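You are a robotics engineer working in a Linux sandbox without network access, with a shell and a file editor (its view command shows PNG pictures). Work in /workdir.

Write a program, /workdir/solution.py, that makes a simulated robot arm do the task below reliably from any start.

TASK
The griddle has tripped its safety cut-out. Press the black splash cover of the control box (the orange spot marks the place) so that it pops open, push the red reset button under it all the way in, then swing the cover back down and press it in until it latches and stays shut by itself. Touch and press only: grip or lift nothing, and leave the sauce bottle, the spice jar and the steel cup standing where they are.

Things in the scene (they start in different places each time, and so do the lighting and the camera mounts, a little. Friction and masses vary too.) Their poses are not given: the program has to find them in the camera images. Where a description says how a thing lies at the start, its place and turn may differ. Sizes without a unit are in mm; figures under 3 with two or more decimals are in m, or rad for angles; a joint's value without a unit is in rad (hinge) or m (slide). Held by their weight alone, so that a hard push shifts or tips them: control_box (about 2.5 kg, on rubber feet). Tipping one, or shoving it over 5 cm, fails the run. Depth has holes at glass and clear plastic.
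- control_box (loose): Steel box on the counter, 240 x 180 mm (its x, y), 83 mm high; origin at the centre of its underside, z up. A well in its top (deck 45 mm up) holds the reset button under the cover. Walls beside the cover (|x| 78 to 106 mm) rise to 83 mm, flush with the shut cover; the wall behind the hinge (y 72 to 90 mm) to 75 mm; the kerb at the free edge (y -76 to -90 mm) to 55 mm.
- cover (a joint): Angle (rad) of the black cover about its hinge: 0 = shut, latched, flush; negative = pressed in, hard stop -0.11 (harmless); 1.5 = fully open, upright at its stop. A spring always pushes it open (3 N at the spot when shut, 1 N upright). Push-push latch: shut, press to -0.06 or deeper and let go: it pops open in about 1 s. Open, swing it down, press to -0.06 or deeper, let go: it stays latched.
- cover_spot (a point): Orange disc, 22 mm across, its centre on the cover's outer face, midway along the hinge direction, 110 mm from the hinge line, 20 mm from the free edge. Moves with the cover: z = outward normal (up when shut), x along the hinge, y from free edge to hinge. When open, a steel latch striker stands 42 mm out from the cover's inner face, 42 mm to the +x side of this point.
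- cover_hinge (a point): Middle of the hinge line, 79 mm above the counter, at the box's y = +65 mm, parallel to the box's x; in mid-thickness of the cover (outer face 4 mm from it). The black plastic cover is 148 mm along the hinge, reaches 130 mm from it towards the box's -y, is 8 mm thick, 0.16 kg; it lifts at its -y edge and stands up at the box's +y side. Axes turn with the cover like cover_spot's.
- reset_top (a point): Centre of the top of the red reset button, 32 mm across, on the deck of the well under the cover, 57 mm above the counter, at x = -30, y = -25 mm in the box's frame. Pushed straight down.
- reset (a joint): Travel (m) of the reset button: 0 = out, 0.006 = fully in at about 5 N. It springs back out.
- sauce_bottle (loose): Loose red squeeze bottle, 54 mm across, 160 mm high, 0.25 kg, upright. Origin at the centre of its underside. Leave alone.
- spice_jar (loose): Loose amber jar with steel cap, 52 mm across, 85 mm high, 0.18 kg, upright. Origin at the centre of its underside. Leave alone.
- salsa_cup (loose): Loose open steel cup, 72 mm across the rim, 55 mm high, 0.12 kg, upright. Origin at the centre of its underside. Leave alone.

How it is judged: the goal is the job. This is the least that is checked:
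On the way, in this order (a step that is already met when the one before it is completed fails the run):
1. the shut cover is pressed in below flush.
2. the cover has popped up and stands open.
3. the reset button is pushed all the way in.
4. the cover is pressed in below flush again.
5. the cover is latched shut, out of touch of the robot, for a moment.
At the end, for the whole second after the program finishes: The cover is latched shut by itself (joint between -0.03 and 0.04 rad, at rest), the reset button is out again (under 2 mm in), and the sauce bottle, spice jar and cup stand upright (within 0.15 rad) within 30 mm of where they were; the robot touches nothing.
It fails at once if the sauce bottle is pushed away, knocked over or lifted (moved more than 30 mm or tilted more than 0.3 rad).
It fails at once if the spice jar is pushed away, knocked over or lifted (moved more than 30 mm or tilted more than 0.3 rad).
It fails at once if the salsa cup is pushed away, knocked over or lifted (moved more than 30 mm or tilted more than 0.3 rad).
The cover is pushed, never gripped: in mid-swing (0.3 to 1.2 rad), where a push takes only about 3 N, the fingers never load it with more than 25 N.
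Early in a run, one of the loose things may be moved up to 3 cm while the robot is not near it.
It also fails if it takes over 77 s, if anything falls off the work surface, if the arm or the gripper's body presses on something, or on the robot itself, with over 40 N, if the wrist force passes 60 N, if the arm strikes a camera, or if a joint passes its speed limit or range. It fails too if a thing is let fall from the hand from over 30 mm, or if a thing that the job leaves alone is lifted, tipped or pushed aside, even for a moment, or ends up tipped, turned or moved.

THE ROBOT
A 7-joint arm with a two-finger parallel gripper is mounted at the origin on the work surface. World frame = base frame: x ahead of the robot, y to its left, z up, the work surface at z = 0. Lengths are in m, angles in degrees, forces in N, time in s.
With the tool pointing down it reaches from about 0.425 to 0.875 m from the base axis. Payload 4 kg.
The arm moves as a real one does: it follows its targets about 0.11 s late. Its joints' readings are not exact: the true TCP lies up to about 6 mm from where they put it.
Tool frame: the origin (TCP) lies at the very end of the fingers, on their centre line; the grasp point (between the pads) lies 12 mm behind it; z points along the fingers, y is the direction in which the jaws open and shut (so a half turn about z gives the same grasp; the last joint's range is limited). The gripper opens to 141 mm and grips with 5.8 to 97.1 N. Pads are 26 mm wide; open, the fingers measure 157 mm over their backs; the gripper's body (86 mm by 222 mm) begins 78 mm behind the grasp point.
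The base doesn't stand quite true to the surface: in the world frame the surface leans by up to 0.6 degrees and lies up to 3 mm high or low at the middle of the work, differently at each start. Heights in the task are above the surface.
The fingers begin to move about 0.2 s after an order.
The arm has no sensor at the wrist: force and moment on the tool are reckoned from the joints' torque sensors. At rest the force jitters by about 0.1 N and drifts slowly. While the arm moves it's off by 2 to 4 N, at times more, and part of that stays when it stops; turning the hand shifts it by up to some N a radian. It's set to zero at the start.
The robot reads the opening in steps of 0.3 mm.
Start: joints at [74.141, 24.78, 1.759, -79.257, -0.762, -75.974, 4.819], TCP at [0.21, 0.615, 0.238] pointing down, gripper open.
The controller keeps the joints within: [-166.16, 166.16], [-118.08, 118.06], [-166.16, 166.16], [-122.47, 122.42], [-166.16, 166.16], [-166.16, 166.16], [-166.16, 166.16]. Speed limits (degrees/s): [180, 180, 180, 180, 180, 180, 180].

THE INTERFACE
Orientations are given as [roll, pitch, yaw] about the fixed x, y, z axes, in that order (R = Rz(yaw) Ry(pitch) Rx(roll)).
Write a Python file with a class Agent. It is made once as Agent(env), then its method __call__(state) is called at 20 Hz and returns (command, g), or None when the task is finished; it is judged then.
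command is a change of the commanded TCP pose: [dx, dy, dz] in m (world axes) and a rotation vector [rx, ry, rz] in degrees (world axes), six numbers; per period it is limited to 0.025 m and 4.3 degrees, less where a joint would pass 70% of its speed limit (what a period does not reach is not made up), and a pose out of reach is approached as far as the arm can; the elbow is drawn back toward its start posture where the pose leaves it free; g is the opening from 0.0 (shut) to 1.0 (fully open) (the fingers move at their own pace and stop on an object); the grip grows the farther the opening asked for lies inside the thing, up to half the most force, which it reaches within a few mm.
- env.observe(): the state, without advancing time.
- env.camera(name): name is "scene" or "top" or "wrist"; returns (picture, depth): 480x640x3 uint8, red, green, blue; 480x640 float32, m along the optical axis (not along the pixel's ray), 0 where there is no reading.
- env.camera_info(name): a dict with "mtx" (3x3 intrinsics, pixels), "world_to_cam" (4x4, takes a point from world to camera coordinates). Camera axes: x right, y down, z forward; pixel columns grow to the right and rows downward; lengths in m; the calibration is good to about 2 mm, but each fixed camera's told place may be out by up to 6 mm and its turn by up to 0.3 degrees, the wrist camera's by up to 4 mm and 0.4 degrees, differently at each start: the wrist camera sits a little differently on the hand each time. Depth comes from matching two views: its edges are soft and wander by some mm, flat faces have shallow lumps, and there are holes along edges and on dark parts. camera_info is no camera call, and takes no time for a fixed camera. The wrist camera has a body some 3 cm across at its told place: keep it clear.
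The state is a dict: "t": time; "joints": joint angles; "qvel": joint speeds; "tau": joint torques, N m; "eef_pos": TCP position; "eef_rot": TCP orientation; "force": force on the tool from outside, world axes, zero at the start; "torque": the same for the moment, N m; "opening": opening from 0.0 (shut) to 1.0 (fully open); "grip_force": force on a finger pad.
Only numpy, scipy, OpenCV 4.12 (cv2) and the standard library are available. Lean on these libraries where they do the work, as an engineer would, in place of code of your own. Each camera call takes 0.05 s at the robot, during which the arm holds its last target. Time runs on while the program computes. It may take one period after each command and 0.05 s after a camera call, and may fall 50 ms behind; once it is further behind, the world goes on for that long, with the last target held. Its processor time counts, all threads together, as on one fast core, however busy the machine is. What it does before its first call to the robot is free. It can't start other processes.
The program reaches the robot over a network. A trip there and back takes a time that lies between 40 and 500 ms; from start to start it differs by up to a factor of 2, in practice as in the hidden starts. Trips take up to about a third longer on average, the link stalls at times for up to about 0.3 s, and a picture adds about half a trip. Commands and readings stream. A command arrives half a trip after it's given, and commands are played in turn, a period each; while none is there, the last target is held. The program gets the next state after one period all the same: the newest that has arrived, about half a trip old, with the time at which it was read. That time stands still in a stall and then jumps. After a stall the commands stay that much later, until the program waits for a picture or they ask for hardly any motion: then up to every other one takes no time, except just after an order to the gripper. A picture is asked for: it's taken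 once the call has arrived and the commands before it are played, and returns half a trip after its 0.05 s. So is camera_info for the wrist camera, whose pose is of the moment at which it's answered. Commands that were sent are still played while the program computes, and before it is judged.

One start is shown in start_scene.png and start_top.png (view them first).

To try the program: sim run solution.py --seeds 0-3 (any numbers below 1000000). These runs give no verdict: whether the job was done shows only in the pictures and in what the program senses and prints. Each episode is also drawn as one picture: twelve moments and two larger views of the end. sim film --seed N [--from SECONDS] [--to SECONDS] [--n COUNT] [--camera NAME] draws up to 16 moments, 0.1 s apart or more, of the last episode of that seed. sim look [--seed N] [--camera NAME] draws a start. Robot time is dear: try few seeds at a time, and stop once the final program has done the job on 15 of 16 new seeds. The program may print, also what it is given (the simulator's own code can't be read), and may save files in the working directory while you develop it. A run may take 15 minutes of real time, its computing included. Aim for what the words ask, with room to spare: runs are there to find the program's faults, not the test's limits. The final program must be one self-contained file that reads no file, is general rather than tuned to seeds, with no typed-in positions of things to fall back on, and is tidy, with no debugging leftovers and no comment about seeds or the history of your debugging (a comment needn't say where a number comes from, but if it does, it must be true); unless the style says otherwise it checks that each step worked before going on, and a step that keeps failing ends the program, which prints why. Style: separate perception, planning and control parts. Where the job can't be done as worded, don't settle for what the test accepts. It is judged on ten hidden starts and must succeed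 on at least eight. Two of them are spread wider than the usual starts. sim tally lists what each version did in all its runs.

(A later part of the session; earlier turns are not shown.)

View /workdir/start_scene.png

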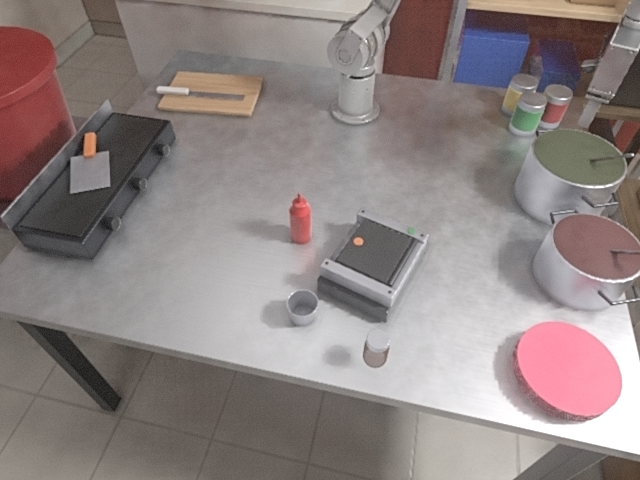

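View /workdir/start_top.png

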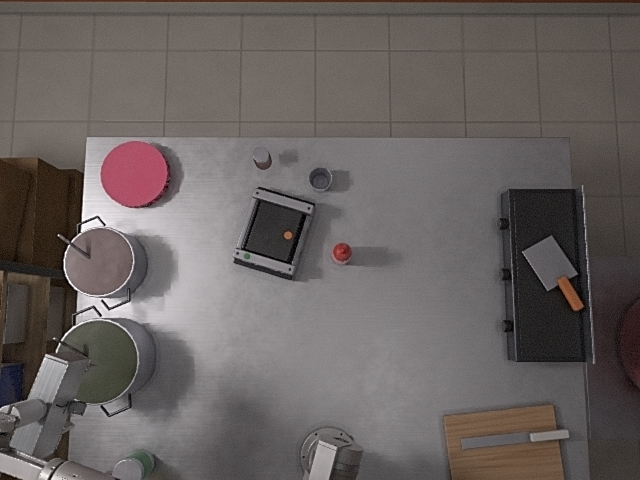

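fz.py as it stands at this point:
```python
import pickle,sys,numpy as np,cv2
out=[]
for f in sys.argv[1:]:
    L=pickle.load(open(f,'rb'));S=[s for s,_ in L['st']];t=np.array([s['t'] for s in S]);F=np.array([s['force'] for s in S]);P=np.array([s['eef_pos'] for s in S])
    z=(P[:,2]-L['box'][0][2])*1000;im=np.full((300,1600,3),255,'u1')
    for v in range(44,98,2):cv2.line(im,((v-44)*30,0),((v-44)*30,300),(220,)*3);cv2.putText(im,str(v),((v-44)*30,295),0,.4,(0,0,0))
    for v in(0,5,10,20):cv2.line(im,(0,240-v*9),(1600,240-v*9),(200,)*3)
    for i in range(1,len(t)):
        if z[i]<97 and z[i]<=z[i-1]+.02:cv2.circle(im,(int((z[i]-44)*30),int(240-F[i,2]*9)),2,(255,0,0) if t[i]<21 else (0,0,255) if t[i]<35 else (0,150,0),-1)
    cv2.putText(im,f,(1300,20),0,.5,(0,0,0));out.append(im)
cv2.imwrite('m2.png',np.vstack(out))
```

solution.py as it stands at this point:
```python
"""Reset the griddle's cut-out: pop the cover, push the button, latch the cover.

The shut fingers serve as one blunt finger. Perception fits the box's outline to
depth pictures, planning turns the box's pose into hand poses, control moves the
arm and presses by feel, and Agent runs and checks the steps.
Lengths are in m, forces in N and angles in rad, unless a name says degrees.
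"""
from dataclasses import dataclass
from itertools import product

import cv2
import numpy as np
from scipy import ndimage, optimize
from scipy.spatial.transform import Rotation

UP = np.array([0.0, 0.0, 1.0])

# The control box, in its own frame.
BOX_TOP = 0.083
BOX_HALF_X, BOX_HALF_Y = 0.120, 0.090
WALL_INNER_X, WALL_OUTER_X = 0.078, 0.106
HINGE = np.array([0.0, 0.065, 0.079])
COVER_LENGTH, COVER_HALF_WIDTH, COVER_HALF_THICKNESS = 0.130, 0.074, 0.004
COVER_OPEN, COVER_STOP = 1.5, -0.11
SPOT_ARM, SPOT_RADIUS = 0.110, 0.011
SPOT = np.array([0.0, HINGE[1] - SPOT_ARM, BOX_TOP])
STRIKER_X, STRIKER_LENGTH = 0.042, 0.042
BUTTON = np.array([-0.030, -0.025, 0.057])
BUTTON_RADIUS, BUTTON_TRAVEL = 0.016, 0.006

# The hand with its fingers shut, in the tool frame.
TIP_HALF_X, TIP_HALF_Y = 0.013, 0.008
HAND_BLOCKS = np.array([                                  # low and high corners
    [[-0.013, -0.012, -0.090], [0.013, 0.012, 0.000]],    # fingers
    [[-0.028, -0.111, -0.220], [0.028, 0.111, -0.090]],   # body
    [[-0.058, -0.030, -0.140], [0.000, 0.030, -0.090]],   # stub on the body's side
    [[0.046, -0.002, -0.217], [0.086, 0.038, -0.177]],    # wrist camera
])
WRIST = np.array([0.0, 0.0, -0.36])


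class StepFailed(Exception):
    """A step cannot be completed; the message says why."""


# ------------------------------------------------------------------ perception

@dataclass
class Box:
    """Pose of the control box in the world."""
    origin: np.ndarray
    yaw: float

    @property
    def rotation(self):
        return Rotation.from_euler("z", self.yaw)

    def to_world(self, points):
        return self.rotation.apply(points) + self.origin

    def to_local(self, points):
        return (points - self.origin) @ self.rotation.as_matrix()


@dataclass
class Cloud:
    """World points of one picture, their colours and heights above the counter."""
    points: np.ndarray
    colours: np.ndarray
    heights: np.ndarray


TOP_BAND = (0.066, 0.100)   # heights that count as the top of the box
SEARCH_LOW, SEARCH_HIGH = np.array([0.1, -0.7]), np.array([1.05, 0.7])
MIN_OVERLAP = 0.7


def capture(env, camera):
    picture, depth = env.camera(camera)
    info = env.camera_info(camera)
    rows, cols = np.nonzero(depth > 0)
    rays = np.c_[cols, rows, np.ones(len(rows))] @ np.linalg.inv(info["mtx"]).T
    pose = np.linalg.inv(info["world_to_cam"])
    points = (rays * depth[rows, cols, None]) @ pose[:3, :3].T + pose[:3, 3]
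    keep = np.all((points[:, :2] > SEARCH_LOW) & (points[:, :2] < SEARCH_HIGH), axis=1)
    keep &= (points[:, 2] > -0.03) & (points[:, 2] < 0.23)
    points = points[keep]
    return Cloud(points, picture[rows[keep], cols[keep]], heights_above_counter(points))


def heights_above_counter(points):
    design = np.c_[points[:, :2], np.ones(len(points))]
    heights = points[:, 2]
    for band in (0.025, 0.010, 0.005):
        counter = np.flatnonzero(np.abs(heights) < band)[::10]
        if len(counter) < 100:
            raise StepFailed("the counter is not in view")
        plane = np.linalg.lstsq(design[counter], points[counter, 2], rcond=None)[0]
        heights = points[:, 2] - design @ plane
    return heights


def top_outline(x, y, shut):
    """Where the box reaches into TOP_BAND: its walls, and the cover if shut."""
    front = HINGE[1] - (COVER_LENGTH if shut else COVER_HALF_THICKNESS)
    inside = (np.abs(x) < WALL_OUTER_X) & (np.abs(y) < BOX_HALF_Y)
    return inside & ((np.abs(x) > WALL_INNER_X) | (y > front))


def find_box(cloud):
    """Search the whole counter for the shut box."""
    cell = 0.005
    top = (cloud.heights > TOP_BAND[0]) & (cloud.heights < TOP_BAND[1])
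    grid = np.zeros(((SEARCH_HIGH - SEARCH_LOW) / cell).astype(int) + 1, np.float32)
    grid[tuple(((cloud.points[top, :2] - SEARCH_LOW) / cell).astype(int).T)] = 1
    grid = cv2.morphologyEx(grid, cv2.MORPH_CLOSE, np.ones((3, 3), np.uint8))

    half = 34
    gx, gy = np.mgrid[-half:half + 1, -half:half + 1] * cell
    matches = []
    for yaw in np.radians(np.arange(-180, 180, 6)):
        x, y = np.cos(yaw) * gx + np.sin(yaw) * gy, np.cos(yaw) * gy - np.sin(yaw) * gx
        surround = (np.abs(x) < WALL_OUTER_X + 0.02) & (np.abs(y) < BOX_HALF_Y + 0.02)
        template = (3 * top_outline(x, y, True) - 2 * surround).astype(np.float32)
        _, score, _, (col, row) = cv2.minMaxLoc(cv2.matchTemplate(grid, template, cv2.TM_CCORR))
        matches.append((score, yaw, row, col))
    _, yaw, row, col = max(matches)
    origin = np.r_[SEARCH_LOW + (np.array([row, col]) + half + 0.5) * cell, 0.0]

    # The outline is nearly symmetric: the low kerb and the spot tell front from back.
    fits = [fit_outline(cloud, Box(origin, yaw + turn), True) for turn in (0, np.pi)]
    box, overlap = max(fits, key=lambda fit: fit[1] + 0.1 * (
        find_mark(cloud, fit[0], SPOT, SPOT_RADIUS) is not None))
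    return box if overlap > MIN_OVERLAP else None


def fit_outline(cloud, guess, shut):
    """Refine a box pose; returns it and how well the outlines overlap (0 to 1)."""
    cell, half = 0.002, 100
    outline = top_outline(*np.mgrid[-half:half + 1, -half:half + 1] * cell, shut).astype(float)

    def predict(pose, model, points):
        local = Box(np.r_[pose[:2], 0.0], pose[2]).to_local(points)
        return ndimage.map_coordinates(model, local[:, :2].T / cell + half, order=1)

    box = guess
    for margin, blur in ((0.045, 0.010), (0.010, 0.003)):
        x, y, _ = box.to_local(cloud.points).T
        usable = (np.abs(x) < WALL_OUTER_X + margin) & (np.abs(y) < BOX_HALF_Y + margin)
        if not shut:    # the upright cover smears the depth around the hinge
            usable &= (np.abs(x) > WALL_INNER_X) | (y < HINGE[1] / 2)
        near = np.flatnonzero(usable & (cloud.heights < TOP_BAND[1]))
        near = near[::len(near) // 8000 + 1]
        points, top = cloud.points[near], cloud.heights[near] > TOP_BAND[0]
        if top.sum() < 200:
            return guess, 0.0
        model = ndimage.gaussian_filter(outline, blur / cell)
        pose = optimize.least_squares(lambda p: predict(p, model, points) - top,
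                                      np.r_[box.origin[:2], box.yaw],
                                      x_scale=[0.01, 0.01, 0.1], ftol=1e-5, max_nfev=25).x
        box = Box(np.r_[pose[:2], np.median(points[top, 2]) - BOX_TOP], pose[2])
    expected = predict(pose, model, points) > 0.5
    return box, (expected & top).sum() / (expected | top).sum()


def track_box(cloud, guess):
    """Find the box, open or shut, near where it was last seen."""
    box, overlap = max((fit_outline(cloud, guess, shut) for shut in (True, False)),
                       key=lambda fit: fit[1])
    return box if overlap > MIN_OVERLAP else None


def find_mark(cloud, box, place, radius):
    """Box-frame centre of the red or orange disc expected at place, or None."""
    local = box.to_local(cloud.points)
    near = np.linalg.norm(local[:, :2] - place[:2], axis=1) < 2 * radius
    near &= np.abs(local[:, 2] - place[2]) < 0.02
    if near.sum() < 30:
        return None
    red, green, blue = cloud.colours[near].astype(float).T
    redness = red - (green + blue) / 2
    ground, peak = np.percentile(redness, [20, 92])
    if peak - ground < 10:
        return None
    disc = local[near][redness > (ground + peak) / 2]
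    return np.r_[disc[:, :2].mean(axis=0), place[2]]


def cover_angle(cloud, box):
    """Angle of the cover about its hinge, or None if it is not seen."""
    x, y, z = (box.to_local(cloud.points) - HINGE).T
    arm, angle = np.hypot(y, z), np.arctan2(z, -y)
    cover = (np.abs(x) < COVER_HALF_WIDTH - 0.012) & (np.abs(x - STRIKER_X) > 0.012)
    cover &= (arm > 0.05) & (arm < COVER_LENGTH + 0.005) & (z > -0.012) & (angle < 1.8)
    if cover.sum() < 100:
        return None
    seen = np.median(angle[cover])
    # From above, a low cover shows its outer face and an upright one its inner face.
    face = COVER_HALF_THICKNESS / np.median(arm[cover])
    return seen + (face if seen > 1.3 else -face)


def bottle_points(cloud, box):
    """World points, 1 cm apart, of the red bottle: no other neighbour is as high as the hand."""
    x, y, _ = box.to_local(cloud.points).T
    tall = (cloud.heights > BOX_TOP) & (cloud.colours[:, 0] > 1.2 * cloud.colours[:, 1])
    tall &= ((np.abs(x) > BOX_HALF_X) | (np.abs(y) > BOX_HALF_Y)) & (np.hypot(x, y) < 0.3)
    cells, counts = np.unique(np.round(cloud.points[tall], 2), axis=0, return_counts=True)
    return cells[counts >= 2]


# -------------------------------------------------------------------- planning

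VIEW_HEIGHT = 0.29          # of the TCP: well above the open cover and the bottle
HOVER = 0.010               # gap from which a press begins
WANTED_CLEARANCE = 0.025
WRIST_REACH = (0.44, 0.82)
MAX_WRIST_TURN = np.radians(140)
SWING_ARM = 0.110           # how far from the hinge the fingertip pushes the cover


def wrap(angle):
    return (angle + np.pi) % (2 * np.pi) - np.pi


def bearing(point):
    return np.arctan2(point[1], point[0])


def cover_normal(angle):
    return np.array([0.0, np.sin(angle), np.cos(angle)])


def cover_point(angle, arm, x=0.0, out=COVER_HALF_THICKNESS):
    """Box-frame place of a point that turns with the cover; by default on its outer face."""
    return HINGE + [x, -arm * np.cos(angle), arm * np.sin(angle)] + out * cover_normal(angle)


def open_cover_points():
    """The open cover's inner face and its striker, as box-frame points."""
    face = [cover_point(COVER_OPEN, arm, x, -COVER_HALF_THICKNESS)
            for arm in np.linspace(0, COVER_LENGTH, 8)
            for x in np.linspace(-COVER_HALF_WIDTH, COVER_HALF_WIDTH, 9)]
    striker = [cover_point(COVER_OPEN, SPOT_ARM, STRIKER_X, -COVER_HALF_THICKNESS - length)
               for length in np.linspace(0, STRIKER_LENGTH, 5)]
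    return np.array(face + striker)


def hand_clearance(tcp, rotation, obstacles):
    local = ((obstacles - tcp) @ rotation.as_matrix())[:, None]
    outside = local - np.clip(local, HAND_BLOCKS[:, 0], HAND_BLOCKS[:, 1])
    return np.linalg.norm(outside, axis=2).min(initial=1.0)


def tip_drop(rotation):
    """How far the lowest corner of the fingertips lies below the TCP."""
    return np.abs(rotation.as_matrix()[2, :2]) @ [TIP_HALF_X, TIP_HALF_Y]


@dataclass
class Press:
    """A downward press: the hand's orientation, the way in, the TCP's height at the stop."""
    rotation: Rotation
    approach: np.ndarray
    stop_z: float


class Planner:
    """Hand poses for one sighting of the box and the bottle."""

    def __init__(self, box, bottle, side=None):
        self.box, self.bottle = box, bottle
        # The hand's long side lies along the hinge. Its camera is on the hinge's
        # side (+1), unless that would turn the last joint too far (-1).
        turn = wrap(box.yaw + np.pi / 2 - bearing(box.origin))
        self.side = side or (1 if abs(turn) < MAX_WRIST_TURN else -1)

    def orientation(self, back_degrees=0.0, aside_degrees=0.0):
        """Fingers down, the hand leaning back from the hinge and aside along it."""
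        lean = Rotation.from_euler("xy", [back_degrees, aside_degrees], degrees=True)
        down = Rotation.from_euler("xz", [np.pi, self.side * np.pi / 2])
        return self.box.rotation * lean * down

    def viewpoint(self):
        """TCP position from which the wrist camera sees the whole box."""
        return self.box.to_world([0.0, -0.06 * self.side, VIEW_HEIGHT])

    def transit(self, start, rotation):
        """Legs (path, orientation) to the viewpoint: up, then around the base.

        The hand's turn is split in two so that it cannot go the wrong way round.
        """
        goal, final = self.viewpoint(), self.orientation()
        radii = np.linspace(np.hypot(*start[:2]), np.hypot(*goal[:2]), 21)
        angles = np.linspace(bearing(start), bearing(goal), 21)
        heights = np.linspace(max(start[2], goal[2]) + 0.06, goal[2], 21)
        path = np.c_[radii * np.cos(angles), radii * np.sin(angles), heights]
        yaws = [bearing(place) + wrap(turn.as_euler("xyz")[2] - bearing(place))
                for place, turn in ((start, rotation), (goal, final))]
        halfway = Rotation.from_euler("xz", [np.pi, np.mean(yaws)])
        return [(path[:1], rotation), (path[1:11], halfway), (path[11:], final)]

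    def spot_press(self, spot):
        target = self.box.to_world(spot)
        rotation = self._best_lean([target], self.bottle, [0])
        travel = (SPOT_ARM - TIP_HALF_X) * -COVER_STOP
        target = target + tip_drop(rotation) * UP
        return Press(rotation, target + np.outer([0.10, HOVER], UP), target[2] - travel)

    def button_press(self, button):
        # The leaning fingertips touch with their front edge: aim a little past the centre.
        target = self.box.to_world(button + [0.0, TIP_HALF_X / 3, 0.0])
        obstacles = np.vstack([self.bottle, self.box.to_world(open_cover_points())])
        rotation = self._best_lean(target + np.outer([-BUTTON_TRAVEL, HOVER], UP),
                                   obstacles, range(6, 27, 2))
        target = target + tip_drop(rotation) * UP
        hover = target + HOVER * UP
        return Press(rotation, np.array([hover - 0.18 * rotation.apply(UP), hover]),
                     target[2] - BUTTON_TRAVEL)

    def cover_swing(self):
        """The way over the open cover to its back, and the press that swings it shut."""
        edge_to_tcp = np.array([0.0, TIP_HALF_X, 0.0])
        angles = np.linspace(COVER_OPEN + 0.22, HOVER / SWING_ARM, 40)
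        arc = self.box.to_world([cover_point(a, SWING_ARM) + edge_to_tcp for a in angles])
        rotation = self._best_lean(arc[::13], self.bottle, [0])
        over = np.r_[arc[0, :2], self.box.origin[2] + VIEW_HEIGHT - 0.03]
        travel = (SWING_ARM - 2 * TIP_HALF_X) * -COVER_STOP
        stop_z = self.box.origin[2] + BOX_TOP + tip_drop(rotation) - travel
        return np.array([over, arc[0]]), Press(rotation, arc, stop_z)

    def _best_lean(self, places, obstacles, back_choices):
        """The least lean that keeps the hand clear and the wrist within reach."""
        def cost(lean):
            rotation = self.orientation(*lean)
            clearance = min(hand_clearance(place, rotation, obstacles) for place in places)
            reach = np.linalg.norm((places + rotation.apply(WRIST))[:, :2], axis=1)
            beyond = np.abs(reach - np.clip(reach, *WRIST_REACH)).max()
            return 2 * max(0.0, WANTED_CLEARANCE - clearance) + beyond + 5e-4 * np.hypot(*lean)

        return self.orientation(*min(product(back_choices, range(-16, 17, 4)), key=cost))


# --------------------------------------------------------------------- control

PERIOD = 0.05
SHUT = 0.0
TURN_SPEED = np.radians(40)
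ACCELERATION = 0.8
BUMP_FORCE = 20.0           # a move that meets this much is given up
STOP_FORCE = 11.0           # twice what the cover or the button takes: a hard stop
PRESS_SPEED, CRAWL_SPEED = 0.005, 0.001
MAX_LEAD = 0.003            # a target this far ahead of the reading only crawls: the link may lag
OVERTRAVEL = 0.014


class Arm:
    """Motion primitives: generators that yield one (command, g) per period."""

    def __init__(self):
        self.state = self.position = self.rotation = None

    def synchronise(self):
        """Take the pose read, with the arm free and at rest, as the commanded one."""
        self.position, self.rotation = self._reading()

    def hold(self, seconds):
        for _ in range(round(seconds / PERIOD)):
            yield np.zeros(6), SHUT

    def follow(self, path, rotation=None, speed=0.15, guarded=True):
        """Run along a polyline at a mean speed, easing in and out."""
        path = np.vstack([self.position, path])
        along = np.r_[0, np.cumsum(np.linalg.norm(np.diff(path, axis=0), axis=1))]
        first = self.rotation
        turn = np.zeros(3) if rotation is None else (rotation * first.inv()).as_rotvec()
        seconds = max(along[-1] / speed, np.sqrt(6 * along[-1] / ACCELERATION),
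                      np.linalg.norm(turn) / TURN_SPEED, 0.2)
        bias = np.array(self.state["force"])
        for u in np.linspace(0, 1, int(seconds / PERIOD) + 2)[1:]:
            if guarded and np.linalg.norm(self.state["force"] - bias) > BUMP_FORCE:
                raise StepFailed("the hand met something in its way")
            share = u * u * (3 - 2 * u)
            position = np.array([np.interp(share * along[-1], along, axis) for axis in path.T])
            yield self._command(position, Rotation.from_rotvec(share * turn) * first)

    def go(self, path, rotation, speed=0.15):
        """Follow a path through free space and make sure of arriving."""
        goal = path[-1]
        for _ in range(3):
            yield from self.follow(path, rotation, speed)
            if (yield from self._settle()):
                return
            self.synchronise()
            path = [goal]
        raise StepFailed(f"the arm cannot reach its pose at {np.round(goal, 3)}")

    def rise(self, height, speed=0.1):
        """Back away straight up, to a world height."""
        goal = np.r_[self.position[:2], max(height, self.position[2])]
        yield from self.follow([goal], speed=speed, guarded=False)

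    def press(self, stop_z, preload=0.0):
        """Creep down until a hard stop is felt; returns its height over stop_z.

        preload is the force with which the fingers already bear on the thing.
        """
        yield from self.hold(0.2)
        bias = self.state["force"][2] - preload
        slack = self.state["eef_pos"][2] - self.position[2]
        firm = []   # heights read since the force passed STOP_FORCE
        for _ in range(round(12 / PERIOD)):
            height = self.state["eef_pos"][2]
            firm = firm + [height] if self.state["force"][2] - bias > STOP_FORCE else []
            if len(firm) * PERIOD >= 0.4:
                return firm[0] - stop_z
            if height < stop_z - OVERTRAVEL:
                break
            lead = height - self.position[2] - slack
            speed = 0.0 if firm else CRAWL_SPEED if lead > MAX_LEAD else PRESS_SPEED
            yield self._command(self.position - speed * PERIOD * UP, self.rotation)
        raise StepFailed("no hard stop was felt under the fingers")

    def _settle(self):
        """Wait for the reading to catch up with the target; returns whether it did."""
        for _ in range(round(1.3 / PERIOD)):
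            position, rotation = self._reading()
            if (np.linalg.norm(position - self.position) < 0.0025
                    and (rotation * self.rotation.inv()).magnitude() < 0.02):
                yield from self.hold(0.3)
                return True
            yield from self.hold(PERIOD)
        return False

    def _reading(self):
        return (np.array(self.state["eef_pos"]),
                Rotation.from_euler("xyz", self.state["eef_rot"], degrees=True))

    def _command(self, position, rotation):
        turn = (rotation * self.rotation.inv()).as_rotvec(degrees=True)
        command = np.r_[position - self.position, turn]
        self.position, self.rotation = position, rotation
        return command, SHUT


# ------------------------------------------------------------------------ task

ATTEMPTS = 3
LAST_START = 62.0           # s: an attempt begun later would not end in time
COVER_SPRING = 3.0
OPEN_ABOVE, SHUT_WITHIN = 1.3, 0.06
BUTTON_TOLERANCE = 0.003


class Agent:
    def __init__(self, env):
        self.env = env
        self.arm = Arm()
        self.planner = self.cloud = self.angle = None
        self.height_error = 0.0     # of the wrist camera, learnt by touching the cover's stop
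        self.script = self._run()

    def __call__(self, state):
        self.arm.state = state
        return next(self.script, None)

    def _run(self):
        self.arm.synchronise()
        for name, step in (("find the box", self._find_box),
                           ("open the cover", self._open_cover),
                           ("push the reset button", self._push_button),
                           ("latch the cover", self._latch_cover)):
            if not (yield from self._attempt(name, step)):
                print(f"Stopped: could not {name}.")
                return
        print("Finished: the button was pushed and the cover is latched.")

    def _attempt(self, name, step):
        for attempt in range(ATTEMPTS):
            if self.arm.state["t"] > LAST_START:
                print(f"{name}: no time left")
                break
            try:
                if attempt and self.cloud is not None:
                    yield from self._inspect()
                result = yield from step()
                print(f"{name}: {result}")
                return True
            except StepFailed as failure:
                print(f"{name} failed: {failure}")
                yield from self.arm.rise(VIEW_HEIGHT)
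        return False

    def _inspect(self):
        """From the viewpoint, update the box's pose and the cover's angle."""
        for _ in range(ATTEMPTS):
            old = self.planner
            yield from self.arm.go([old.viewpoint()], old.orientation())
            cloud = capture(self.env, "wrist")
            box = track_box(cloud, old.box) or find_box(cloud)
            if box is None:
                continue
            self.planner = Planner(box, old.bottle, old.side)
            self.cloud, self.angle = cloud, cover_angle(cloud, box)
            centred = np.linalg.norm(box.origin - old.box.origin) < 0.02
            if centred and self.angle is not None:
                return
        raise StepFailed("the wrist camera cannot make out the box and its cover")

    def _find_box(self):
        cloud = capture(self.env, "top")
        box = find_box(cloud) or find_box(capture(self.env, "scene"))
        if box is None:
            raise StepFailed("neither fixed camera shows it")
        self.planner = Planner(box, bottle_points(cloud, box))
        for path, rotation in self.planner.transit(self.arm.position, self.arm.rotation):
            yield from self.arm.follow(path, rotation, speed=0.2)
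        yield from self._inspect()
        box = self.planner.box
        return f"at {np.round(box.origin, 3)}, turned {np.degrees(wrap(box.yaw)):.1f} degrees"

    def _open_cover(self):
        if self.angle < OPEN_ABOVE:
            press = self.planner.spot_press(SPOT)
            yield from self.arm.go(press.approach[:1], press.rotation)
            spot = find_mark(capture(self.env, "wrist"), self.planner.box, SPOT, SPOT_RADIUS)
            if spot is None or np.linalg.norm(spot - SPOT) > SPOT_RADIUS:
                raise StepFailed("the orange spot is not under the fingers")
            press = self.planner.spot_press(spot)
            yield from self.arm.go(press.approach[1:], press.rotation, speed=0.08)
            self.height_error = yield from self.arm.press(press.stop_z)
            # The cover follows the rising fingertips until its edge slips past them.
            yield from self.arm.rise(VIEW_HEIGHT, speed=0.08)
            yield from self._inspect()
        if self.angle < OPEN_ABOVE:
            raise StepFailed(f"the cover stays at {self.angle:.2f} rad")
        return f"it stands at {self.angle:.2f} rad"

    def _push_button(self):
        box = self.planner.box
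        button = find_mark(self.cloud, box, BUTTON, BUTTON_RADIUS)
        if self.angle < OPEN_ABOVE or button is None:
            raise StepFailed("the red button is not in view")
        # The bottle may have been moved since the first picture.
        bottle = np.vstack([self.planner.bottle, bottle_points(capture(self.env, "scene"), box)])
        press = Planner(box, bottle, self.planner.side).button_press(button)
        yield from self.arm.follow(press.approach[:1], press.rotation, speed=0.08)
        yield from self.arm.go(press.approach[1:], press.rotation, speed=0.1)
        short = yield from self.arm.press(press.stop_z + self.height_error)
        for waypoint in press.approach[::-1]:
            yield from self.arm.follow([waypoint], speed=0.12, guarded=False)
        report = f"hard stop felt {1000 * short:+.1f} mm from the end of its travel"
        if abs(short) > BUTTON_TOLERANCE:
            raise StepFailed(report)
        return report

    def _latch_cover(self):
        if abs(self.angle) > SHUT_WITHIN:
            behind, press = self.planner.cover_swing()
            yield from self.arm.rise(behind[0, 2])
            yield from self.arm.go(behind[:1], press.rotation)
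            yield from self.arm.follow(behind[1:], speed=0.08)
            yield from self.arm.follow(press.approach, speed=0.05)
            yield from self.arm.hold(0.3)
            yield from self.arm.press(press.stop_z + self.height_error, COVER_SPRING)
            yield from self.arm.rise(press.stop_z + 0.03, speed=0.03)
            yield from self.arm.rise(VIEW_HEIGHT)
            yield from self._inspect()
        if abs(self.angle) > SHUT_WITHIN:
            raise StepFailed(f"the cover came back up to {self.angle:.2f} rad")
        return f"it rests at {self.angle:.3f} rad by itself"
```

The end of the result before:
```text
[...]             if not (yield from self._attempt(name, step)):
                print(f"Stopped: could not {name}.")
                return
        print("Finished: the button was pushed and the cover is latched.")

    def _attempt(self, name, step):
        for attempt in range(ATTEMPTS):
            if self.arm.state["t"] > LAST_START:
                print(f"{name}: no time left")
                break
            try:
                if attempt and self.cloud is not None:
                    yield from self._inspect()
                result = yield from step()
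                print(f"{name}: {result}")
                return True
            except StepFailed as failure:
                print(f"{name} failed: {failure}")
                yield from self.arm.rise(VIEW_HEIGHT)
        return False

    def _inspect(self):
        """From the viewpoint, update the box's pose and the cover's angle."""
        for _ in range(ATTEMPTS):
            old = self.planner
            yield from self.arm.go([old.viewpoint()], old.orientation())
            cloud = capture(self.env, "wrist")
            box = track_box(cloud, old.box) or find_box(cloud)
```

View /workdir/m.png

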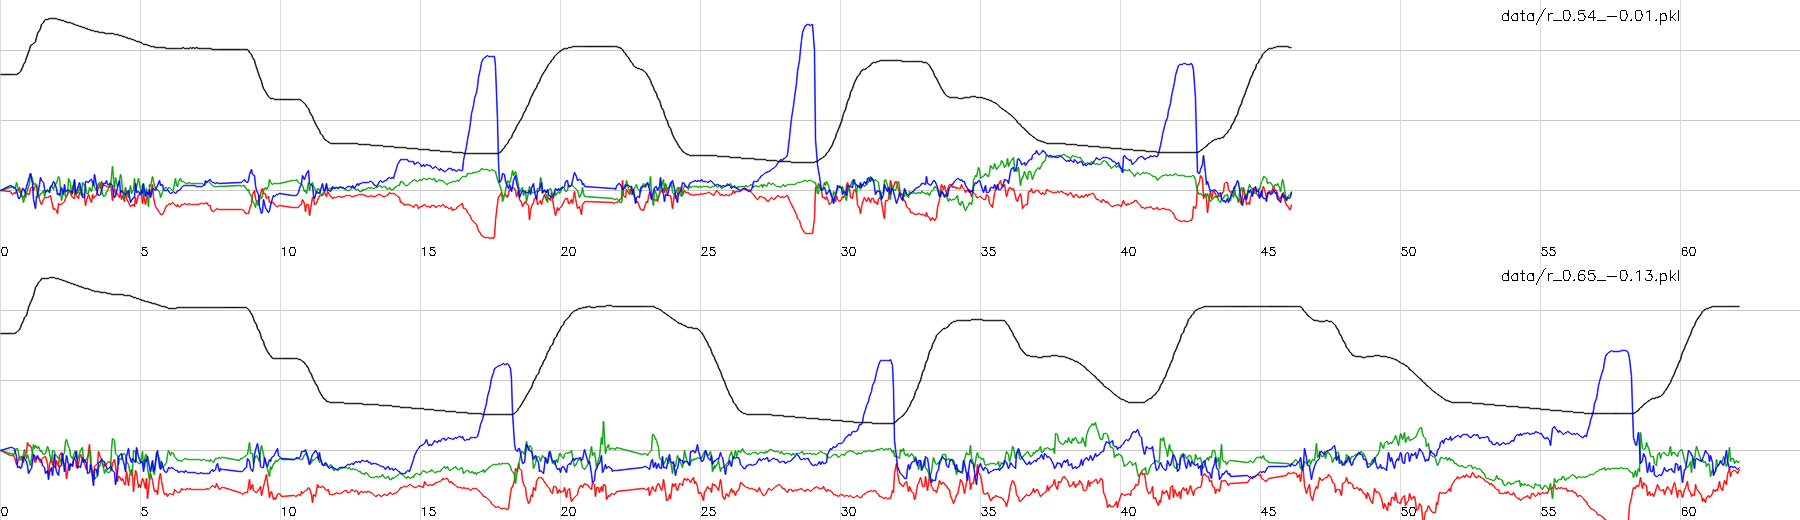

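```bash
cd /workdir; sed -i 's/LAST_START = 62.0/LAST_START = 59.0/; s/^BUTTON_TOLERANCE = 0.003$/BUTTON_TOLERANCE = 0.0035   # a stop farther from the expected height is something else/' solution.py; sim run solution.py --seeds 100-105
```

```text
seed 100: ran (48.1 s, 0.46 s of it while the program computed)
  peaks (forces smoothed over 0.04 s; joint_speed as a share of its limit): {'wrist_N': 19.91, 'joint_speed': 0.21}
  printed:
    find the box: at [0.579 0.121 0.002], turned 0.6 degrees
    open the cover: it stands at 1.51 rad
    push the reset button: hard stop felt +0.7 mm from the end of its travel
    latch the cover: it rests at 0.007 rad by itself
    Finished: the button was pushed and the cover is latched.
seed 101: ran (49.28 s, 0.47 s of it while the program computed)
  peaks (forces smoothed over 0.04 s; joint_speed as a share of its limit): {'wrist_N': 18.05, 'joint_speed': 0.2}
  printed:
    find the box: at [ 0.571 -0.039  0.001], turned 0.0 degrees
    open the cover: it stands at 1.51 rad
    push the reset button: hard stop felt +0.5 mm from the end of its travel
    latch the cover: it rests at 0.007 rad by itself
    Finished: the button was pushed and the cover is latched.
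seed 102: ran (45.25 s, 0.49 s of it while the program computed)
  peaks (forces smoothed over 0.04 s; joint_speed as a share of its limit): {'wrist_N': 16.75, 'joint_speed': 0.19}
  printed:
    find the box: at [ 0.628 -0.049 -0.003], turned -15.7 degrees
    open the cover: it stands at 1.50 rad
    push the reset button: hard stop felt +0.8 mm from the end of its travel
    latch the cover: it rests at 0.004 rad by itself
    Finished: the button was pushed and the cover is latched.
seed 103: ran (51.07 s, 0.52 s of it while the program computed)
  peaks (forces smoothed over 0.04 s; joint_speed as a share of its limit): {'wrist_N': 19.87, 'joint_speed': 0.19}
  printed:
    find the box: at [ 0.463 -0.206 -0.001], turned 27.8 degrees
    open the cover: it stands at 1.53 rad
    push the reset button: hard stop felt +0.7 mm from the end of its travel
    latch the cover: it rests at 0.005 rad by itself
    Finished: the button was pushed and the cover is latched.
seed 104: ran (48.33 s, 0.46 s of it while the program computed)
  peaks (forces smoothed over 0.04 s; joint_speed as a share of its limit): {'wrist_N': 19.17, 'joint_speed': 0.2}
  printed:
    find the box: at [0.616 0.097 0.004], turned -35.4 degrees
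    open the cover: it stands at 1.50 rad
    push the reset button: hard stop felt +1.1 mm from the end of its travel
    latch the cover: it rests at 0.007 rad by itself
    Finished: the button was pushed and the cover is latched.
seed 105: ran (49.53 s, 0.49 s of it while the program computed)
  peaks (forces smoothed over 0.04 s; joint_speed as a share of its limit): {'wrist_N': 17.37, 'joint_speed': 0.21}
  printed:
    find the box: at [0.639 0.232 0.006], turned 8.8 degrees
    open the cover: it stands at 1.51 rad
    push the reset button: hard stop felt +0.4 mm from the end of its travel
    latch the cover: it rests at 0.007 rad by itself
    Finished: the button was pushed and the cover is latched.
seed 100 drawn, picture: /workdir/pics/film_16_100.png
seed 101 drawn, picture: /workdir/pics/film_16_101.png
seed 102 drawn, picture: /workdir/pics/film_16_102.png
seed 103 drawn, picture: /workdir/pics/film_16_103.png
seed 104 drawn, picture: /workdir/pics/film_16_104.png
seed 105 drawn, picture: /workdir/pics/film_16_105.png
6 run
```

```bash
cd /workdir; sim run solution.py --seeds 106-110 | grep -v drawn; sim run solution.py --seeds 111-115 | grep -v drawn; sim tally; ls pics
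```

```text
seed 106: ran (49.42 s, 0.55 s of it while the program computed)
  peaks (forces smoothed over 0.04 s; joint_speed as a share of its limit): {'wrist_N': 16.17, 'joint_speed': 0.18}
  printed:
    find the box: at [ 0.625 -0.239  0.003], turned -29.9 degrees
    open the cover: it stands at 1.50 rad
    push the reset button: hard stop felt +2.3 mm from the end of its travel
    latch the cover: it rests at 0.005 rad by itself
    Finished: the button was pushed and the cover is latched.
seed 107: ran (49.0 s, 0.48 s of it while the program computed)
  peaks (forces smoothed over 0.04 s; joint_speed as a share of its limit): {'wrist_N': 15.43, 'joint_speed': 0.23}
  printed:
    find the box: at [ 0.665 -0.067  0.001], turned 32.3 degrees
    open the cover: it stands at 1.51 rad
    push the reset button: hard stop felt +0.9 mm from the end of its travel
    latch the cover: it rests at 0.007 rad by itself
    Finished: the button was pushed and the cover is latched.
seed 108: ran (47.32 s, 0.52 s of it while the program computed)
  peaks (forces smoothed over 0.04 s; joint_speed as a share of its limit): {'wrist_N': 20.04, 'joint_speed': 0.18}
  printed:
    find the box: at [0.512 0.087 0.001], turned -26.7 degrees
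    open the cover: it stands at 1.51 rad
    push the reset button: hard stop felt +0.7 mm from the end of its travel
    latch the cover: it rests at 0.004 rad by itself
    Finished: the button was pushed and the cover is latched.
seed 109: ran (46.56 s, 0.46 s of it while the program computed)
  peaks (forces smoothed over 0.04 s; joint_speed as a share of its limit): {'wrist_N': 16.37, 'joint_speed': 0.21}
  printed:
    find the box: at [0.626 0.152 0.004], turned -29.0 degrees
    open the cover: it stands at 1.51 rad
    push the reset button: hard stop felt +0.3 mm from the end of its travel
    latch the cover: it rests at 0.007 rad by itself
    Finished: the button was pushed and the cover is latched.
seed 110: ran (49.32 s, 0.57 s of it while the program computed)
  peaks (forces smoothed over 0.04 s; joint_speed as a share of its limit): {'wrist_N': 17.8, 'joint_speed': 0.26}
  printed:
    find the box: at [0.561 0.065 0.005], turned 22.9 degrees
    open the cover: it stands at 1.51 rad
    push the reset button: hard stop felt +0.2 mm from the end of its travel
    latch the cover: it rests at 0.005 rad by itself
    Finished: the button was pushed and the cover is latched.
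5 run
seed 111: ran (47.93 s, 0.53 s of it while the program computed)
  peaks (forces smoothed over 0.04 s; joint_speed as a share of its limit): {'wrist_N': 16.54, 'joint_speed': 0.23}
  printed:
    find the box: at [ 0.6   -0.144  0.006], turned 31.0 degrees
    open the cover: it stands at 1.51 rad
    push the reset button: hard stop felt +0.8 mm from the end of its travel
    latch the cover: it rests at 0.008 rad by itself
    Finished: the button was pushed and the cover is latched.
seed 112: ran (46.78 s, 0.52 s of it while the program computed)
  peaks (forces smoothed over 0.04 s; joint_speed as a share of its limit): {'wrist_N': 19.81, 'joint_speed': 0.25}
  printed:
    find the box: at [ 0.611  0.072 -0.001], turned -62.1 degrees
    open the cover: it stands at 1.51 rad
    push the reset button: hard stop felt +0.6 mm from the end of its travel
    latch the cover: it rests at 0.004 rad by itself
    Finished: the button was pushed and the cover is latched.
seed 113: ran (47.85 s, 0.46 s of it while the program computed)
  peaks (forces smoothed over 0.04 s; joint_speed as a share of its limit): {'wrist_N': 15.92, 'joint_speed': 0.19}
  printed:
    find the box: at [ 0.621 -0.027  0.005], turned 2.2 degrees
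    open the cover: it stands at 1.51 rad
    push the reset button: hard stop felt +0.7 mm from the end of its travel
    latch the cover: it rests at 0.004 rad by itself
    Finished: the button was pushed and the cover is latched.
seed 114: ran (45.98 s, 0.48 s of it while the program computed)
  peaks (forces smoothed over 0.04 s; joint_speed as a share of its limit): {'wrist_N': 16.65, 'joint_speed': 0.23}
  printed:
    find the box: at [ 0.58  -0.045 -0.001], turned 17.9 degrees
    open the cover: it stands at 1.52 rad
    push the reset button: hard stop felt +0.4 mm from the end of its travel
    latch the cover: it rests at 0.008 rad by itself
    Finished: the button was pushed and the cover is latched.
seed 115: ran (45.93 s, 0.41 s of it while the program computed)
  peaks (forces smoothed over 0.04 s; joint_speed as a share of its limit): {'wrist_N': 15.62, 'joint_speed': 0.21}
  printed:
    find the box: at [ 0.621 -0.012 -0.002], turned 11.7 degrees
    open the cover: it stands at 1.50 rad
    push the reset button: hard stop felt +0.4 mm from the end of its travel
    latch the cover: it rests at 0.007 rad by itself
    Finished: the button was pushed and the cover is latched.
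5 run
version 1, ex1.py: 1 runs, on seeds 4; peak wrist force 19 N, highest fall 0 mm, largest shift of a thing to be left alone 0 mm
version 2, dbg.py: 3 runs, on seeds 2-4; peak wrist force 20 N, highest fall 0 mm, largest shift of a thing to be left alone 0 mm
version 3, flip.py: 1 runs, on seeds 3; peak wrist force 21 N, highest fall 0 mm, largest shift of a thing to be left alone 0 mm
version 4, dbg.py: 3 runs, on seeds 8-10; peak wrist force 27 N, highest fall 0 mm, largest shift of a thing to be left alone 0 mm
version 5, flip.py: 1 runs, on seeds 9; peak wrist force 17 N, highest fall 0 mm, largest shift of a thing to be left alone 0 mm
version 6, dbg.py: 1 runs, on seeds 10; peak wrist force 24 N, highest fall 0 mm, largest shift of a thing to be left alone 0 mm
version 7, solution.py as it stands: 16 runs, on seeds 100-115; peak wrist force 20 N, highest fall 0 mm, largest shift of a thing to be left alone 0 mm
film_10_10.png
film_16_100.png
film_16_101.png
film_16_102.png
film_16_103.png
film_16_104.png
film_16_105.png
film_1_4.png
film_21_106.png
film_21_107.png
film_21_108.png
film_21_109.png
film_21_110.png
film_26_111.png
film_26_112.png
film_26_113.png
film_26_114.png
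film_26_115.png
film_4_2.png
film_4_3.png
film_4_4.png
film_5_3.png
film_8_10.png
film_8_8.png
film_8_9.png
film_9_9.png
look_1.png
look_2.png
look_3.png
look_4.png
look_5.png
look_6.png
look_7.png
look_8.png
look_9.png
part_0_2.png
part_1_3.png
```

```bash
cd /workdir; python3 -c "
import cv2,glob,numpy as np
I=[cv2.resize(cv2.imread(glob.glob(f'pics/film_*_{s}.png')[0])[675:,:600],(400,300),interpolation=cv2.INTER_AREA) for s in range(100,116)]
cv2.imwrite('m.png',np.vstack([np.hstack(I[i:i+4]) for i in range(0,16,4)]))"
cat > ik.py <<'E'
import numpy as np, solution as S
from scipy.spatial.transform import Rotation as Ro
q0=np.radians([74.141,24.78,1.759,-79.257,-0.762,-75.974,4.819])
SG=[1,1,1,-1,1,-1,1];LK={1:[.0725,0,.5132],3:[-.0677,0,.4439],5:[-.0527,0,.3617]}
def fk(q):
    R=np.eye(3);p=np.array([0,0,.2428]);A=[];O=[]
    for i in range(7):
        a=np.array([0,0,1.]) if i%2==0 else np.array([0,SG[i]*1.,0])
        A.append(R@a);O.append(p);R=R@Ro.from_rotvec(a*q[i]).as_matrix()
        if i in LK:p=p+R@LK[i]
    A=np.array(A);return p,R,np.vstack([np.cross(A,p-np.array(O)).T,A.T])
print(fk(q0)[0])
LK={1:[0,.0725,.5132],3:[0,-.0677,.4439],5:[0,-.0527,.3617]};print(fk(q0)[0])
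def ik(q,p,R):
    for _ in range(60):
        a,b,J=fk(q);e=np.r_[p-a,(R*Ro.from_matrix(b).inv()).as_rotvec()];Ji=np.linalg.pinv(J)
        n=np.zeros(7);n[2]=q0[2]-q[2]
        d=Ji@e+.3*(np.eye(7)-Ji@J)@n;q=q+d/max(1,abs(d).max()/.15)
    return q
for r in(.43,.47,.52,.72):
  for yaw in(-90,-65,-35,0,45,65,90):
    b=S.Box(np.array([r,0,0]),np.radians(yaw));P=S.Planner(b,np.zeros((0,3)));q=q0
    for path,R in P.transit(fk(q0)[0],Ro.from_matrix(fk(q0)[1])):q=ik(q,path[-1],R)
    o=[];Q=[q]
    sp,bp,(bh,sw)=P.spot_press(S.SPOT),P.button_press(S.BUTTON),P.cover_swing()
    for pr in(sp,bp,sw):
        q=ik(q,pr.approach[0],pr.rotation);Q.append(q);p=np.r_[pr.approach[-1,:2],pr.stop_z];q=ik(q,p,pr.rotation);Q.append(q)
        l=(b.rotation.inv()*pr.rotation*(b.rotation.inv()*P.orientation()).inv()).as_euler('xyz',degrees=True)
        o.append(f"lean{l[0]:3.0f},{l[1]:3.0f} q4{np.degrees(q[3]):5.0f} wr{np.hypot(*(p+pr.rotation.apply(S.WRIST))[:2]):.3f}")
    p=np.r_[bp.approach[-1,:2],bp.stop_z]
    print(r,yaw,P.side,' | '.join(o),'clr',round(1000*S.hand_clearance(p,bp.rotation,b.to_world(S.open_cover_points()))),'q7',round(np.degrees(abs(np.array(Q)[:,6]).max())))
E
OMP_NUM_THREADS=1 python3 ik.py; rm data/r_*; cat solution.py dbg_tail.py > dbg.py; sim run dbg.py --seeds 106; python3 fz.py data/r_*.pkl
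```

View /workdir/m.png

View /workdir/m2.png

```text
[0.19921608 0.75477565 0.27475446]
[0.21053363 0.61496161 0.23859635]
0.43 -90 1 lean -0,-16 q4 -129 wr0.398 | lean  6,-16 q4 -132 wr0.393 | lean -0,-16 q4 -128 wr0.411 clr 15 q7 173
0.43 -65 1 lean  0, 16 q4 -119 wr0.445 | lean 10, 16 q4 -125 wr0.395 | lean  0, 12 q4 -120 wr0.441 clr 26 q7 231
0.43 -35 1 lean  0,  8 q4 -119 wr0.450 | lean 12, 16 q4 -120 wr0.446 | lean  0,  8 q4 -118 wr0.456 clr 33 q7 257
0.43 0 1 lean -0,  4 q4 -119 wr0.457 | lean 10,  8 q4 -119 wr0.457 | lean -0,  4 q4 -119 wr0.456 clr 28 q7 281
0.43 45 1 lean  0,  0 q4 -118 wr0.463 | lean 10,  4 q4 -115 wr0.489 | lean -0, 16 q4 -111 wr0.524 clr 27 q7 319
0.43 65 -1 lean  0,  0 q4 -117 wr0.471 | lean 10,  4 q4 -113 wr0.505 | lean -0, 16 q4 -114 wr0.506 clr 27 q7 154
0.43 90 -1 lean  0,  0 q4 -116 wr0.475 | lean 10,  4 q4 -113 wr0.513 | lean -0,-16 q4 -115 wr0.472 clr 27 q7 199
0.47 -90 1 lean -0,-16 q4 -124 wr0.436 | lean  6,-16 q4 -127 wr0.431 | lean  0,  0 q4 -121 wr0.439 clr 15 q7 175
0.47 -65 1 lean  0,  4 q4 -120 wr0.442 | lean 10, 16 q4 -121 wr0.434 | lean  0,  0 q4 -121 wr0.442 clr 26 q7 229
0.47 -35 1 lean  0,  0 q4 -120 wr0.446 | lean 10,  8 q4 -120 wr0.445 | lean  0,  0 q4 -119 wr0.453 clr 28 q7 250
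0.47 0 1 lean  0,  0 q4 -117 wr0.472 | lean 10,  4 q4 -117 wr0.472 | lean  0,  0 q4 -117 wr0.471 clr 27 q7 282
0.47 45 1 lean  0,  0 q4 -113 wr0.503 | lean 10,  4 q4 -110 wr0.529 | lean  0,  8 q4 -110 wr0.528 clr 27 q7 318
0.47 65 -1 lean  0,  0 q4 -112 wr0.511 | lean 10,  4 q4 -108 wr0.545 | lean -0, 16 q4 -109 wr0.546 clr 27 q7 154
0.47 90 -1 lean  0,  0 q4 -111 wr0.515 | lean 10,  4 q4 -107 wr0.553 | lean -0, 16 q4 -114 wr0.511 clr 27 q7 174
0.52 -90 1 lean  0,  0 q4 -116 wr0.475 | lean 10,  4 q4 -122 wr0.437 | lean  0,  0 q4 -115 wr0.489 clr 27 q7 176
0.52 -65 1 lean  0,  0 q4 -116 wr0.480 | lean 10,  4 q4 -120 wr0.443 | lean  0,  0 q4 -114 wr0.492 clr 27 q7 211
0.52 -35 1 lean  0,  0 q4 -114 wr0.496 | lean 10,  4 q4 -116 wr0.472 | lean  0,  0 q4 -113 wr0.503 clr 27 q7 247
0.52 0 1 lean  0,  0 q4 -110 wr0.522 | lean 10,  4 q4 -110 wr0.521 | lean  0,  0 q4 -110 wr0.521 clr 27 q7 281
0.52 45 1 lean  0,  0 q4 -106 wr0.553 | lean 10,  4 q4 -102 wr0.578 | lean  0,  0 q4 -107 wr0.542 clr 27 q7 318
0.52 65 -1 lean  0,  0 q4 -104 wr0.561 | lean 10,  4 q4 -101 wr0.595 | lean -0,  4 q4 -105 wr0.559 clr 27 q7 154
0.52 90 -1 lean  0,  0 q4 -104 wr0.565 | lean 10,  4 q4 -100 wr0.603 | lean -0, 16 q4 -107 wr0.560 clr 27 q7 175
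0.72 -90 1 lean  0,  0 q4  -87 wr0.675 | lean 10,  4 q4  -94 wr0.637 | lean  0,  0 q4  -84 wr0.689 clr 27 q7 177
0.72 -65 1 lean  0,  0 q4  -86 wr0.679 | lean 10,  4 q4  -92 wr0.643 | lean  0,  0 q4  -84 wr0.692 clr 27 q7 209
0.72 -35 1 lean  0,  0 q4  -83 wr0.695 | lean 10,  4 q4  -87 wr0.671 | lean  0,  0 q4  -82 wr0.703 clr 27 q7 242
0.72 0 1 lean  0,  0 q4  -78 wr0.721 | lean 10,  4 q4  -79 wr0.720 | lean  0,  0 q4  -79 wr0.721 clr 27 q7 277
0.72 45 1 lean  0,  0 q4  -72 wr0.752 | lean 10,  4 q4  -68 wr0.778 | lean  0,  0 q4  -74 wr0.742 clr 27 q7 316
0.72 65 -1 lean  0,  0 q4  -71 wr0.761 | lean 10,  4 q4  -65 wr0.794 | lean  0,  0 q4  -73 wr0.748 clr 27 q7 154
0.72 90 -1 lean  0,  0 q4  -70 wr0.765 | lean 10,  4 q4  -63 wr0.803 | lean  0,  0 q4  -73 wr0.751 clr 27 q7 176
seed 106: ran (49.81 s, 0.77 s of it while the program computed)
  peaks (forces smoothed over 0.04 s; joint_speed as a share of its limit): {'wrist_N': 17.02, 'joint_speed': 0.18}
  printed:
       mark [-0.3  0.3] [136.   88.5  69. ];   ov [0.97, 0.37];find the box: at [ 0.625 -0.239  0.003], turned -29.9 degrees
       mark [0.3 2. ] [184. 119.  95.];   press t=17.6 off=-4.3 F=[-1.5  1.  15.5] rot=[180.   0.  60.] q=[-21.  34.   1. -88.  -1. -58. -80.]
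       ov [0.35, 0.84];open the cover: it stands at 1.50 rad
       mark [0.4 0.5] [102.  56.  56.];   press t=29.9 off=2.2 F=[-2.6  3.9 19.3] rot=[180. -12.  60.] q=[-28.  32.   5. -94.  12. -54. -91.]
    push the reset button: hard stop felt +2.2 mm from the end of its travel
       press t=44.0 off=2.8 F=[-2.4 -2.3 17.1] rot=[180.   0.  61.] q=[-19.  34.   1. -88.  -1. -58. -79.]
       ov [0.96, 0.37];latch the cover: it rests at 0.004 rad by itself
    Finished: the button was pushed and the cover is latched.
        data/r_0.63_-0.24.pkl [ 0.625  -0.2367  0.002 ] -29.8 1
seed 106 drawn, picture: /workdir/pics/film_27_106.png
1 run
```

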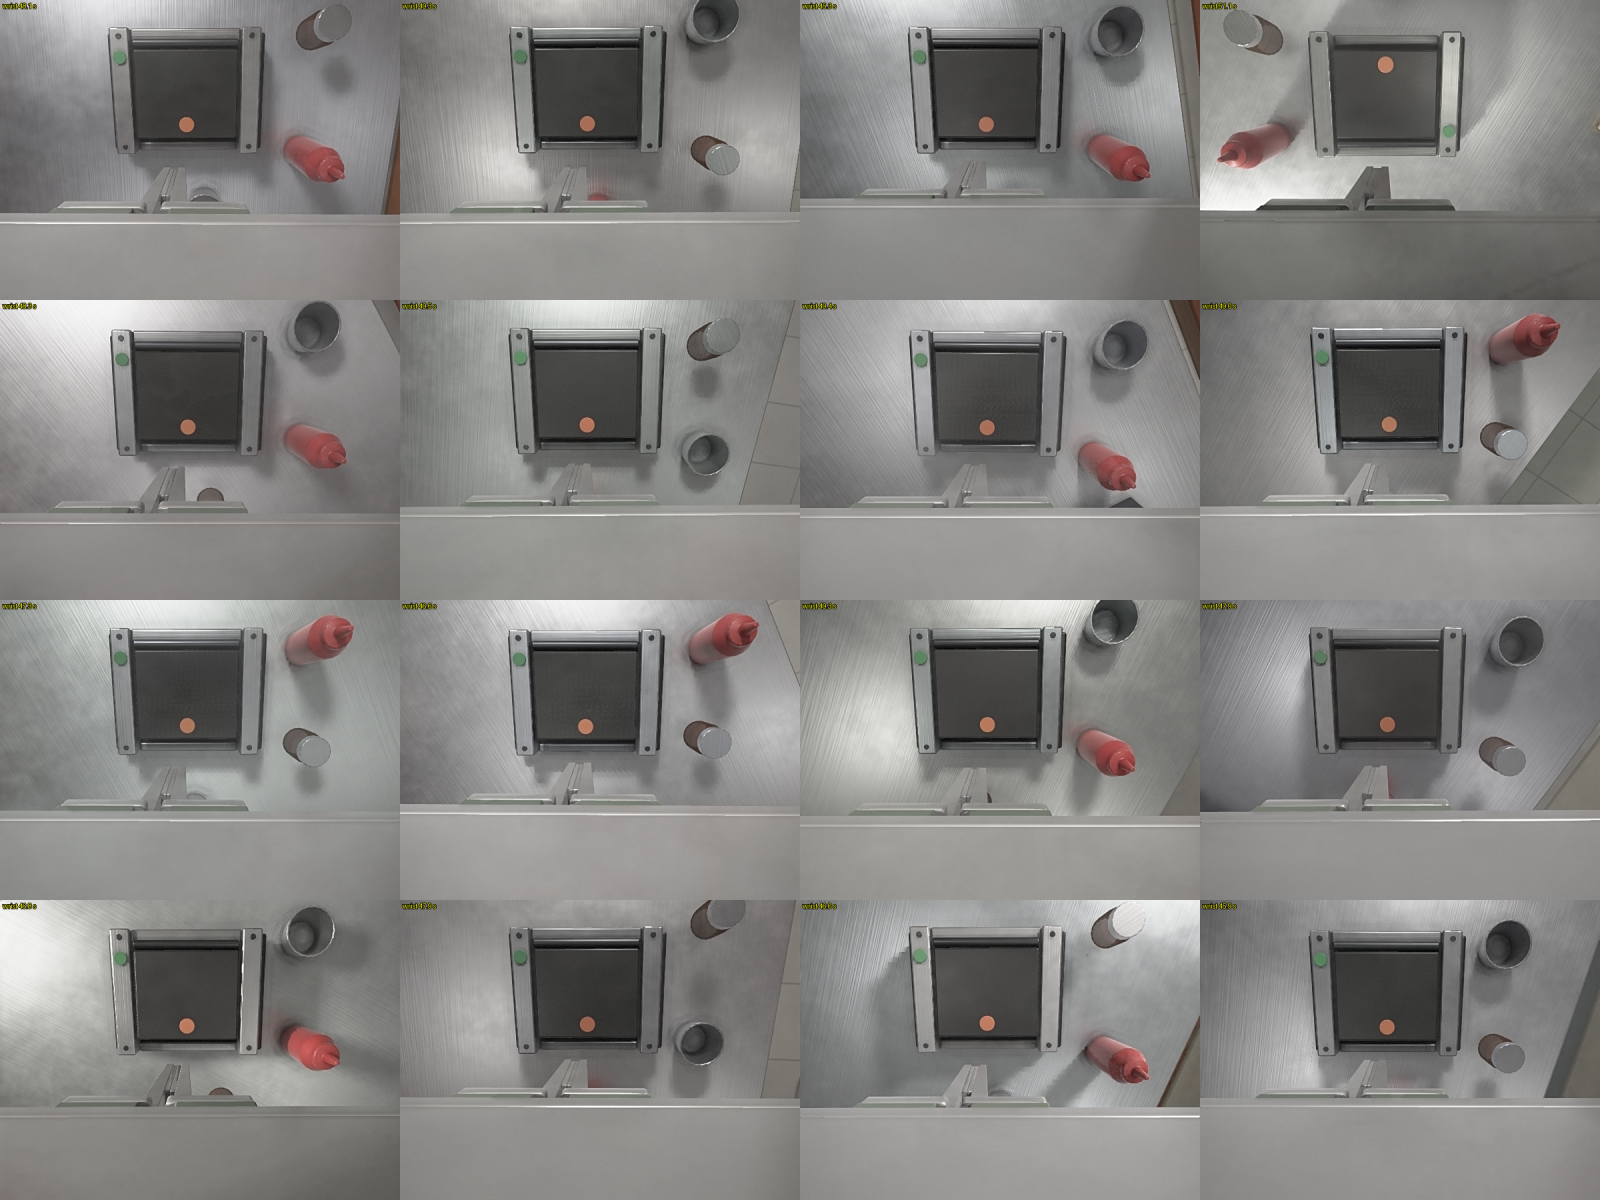

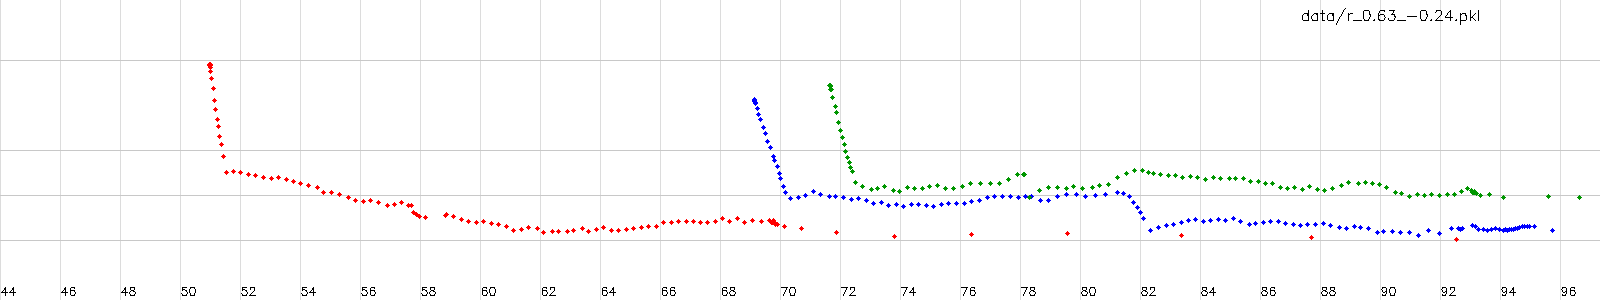

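```bash
cd /workdir; rm -rf data __pycache__ ex1.py an.py b.py k.py ik.py t1.py fz.py plot.py dbg.py dbg_tail.py flip.py m.png m2.png; grep -niE "seed|debug|pickle|open\(" solution.py; sim tally | grep solution.py; ls
```

```text
version 7, solution.py as it stands: 16 runs, on seeds 100-115; peak wrist force 20 N, highest fall 0 mm, largest shift of a thing to be left alone 0 mm
pics
solution.py
start_scene.png
start_top.png
```

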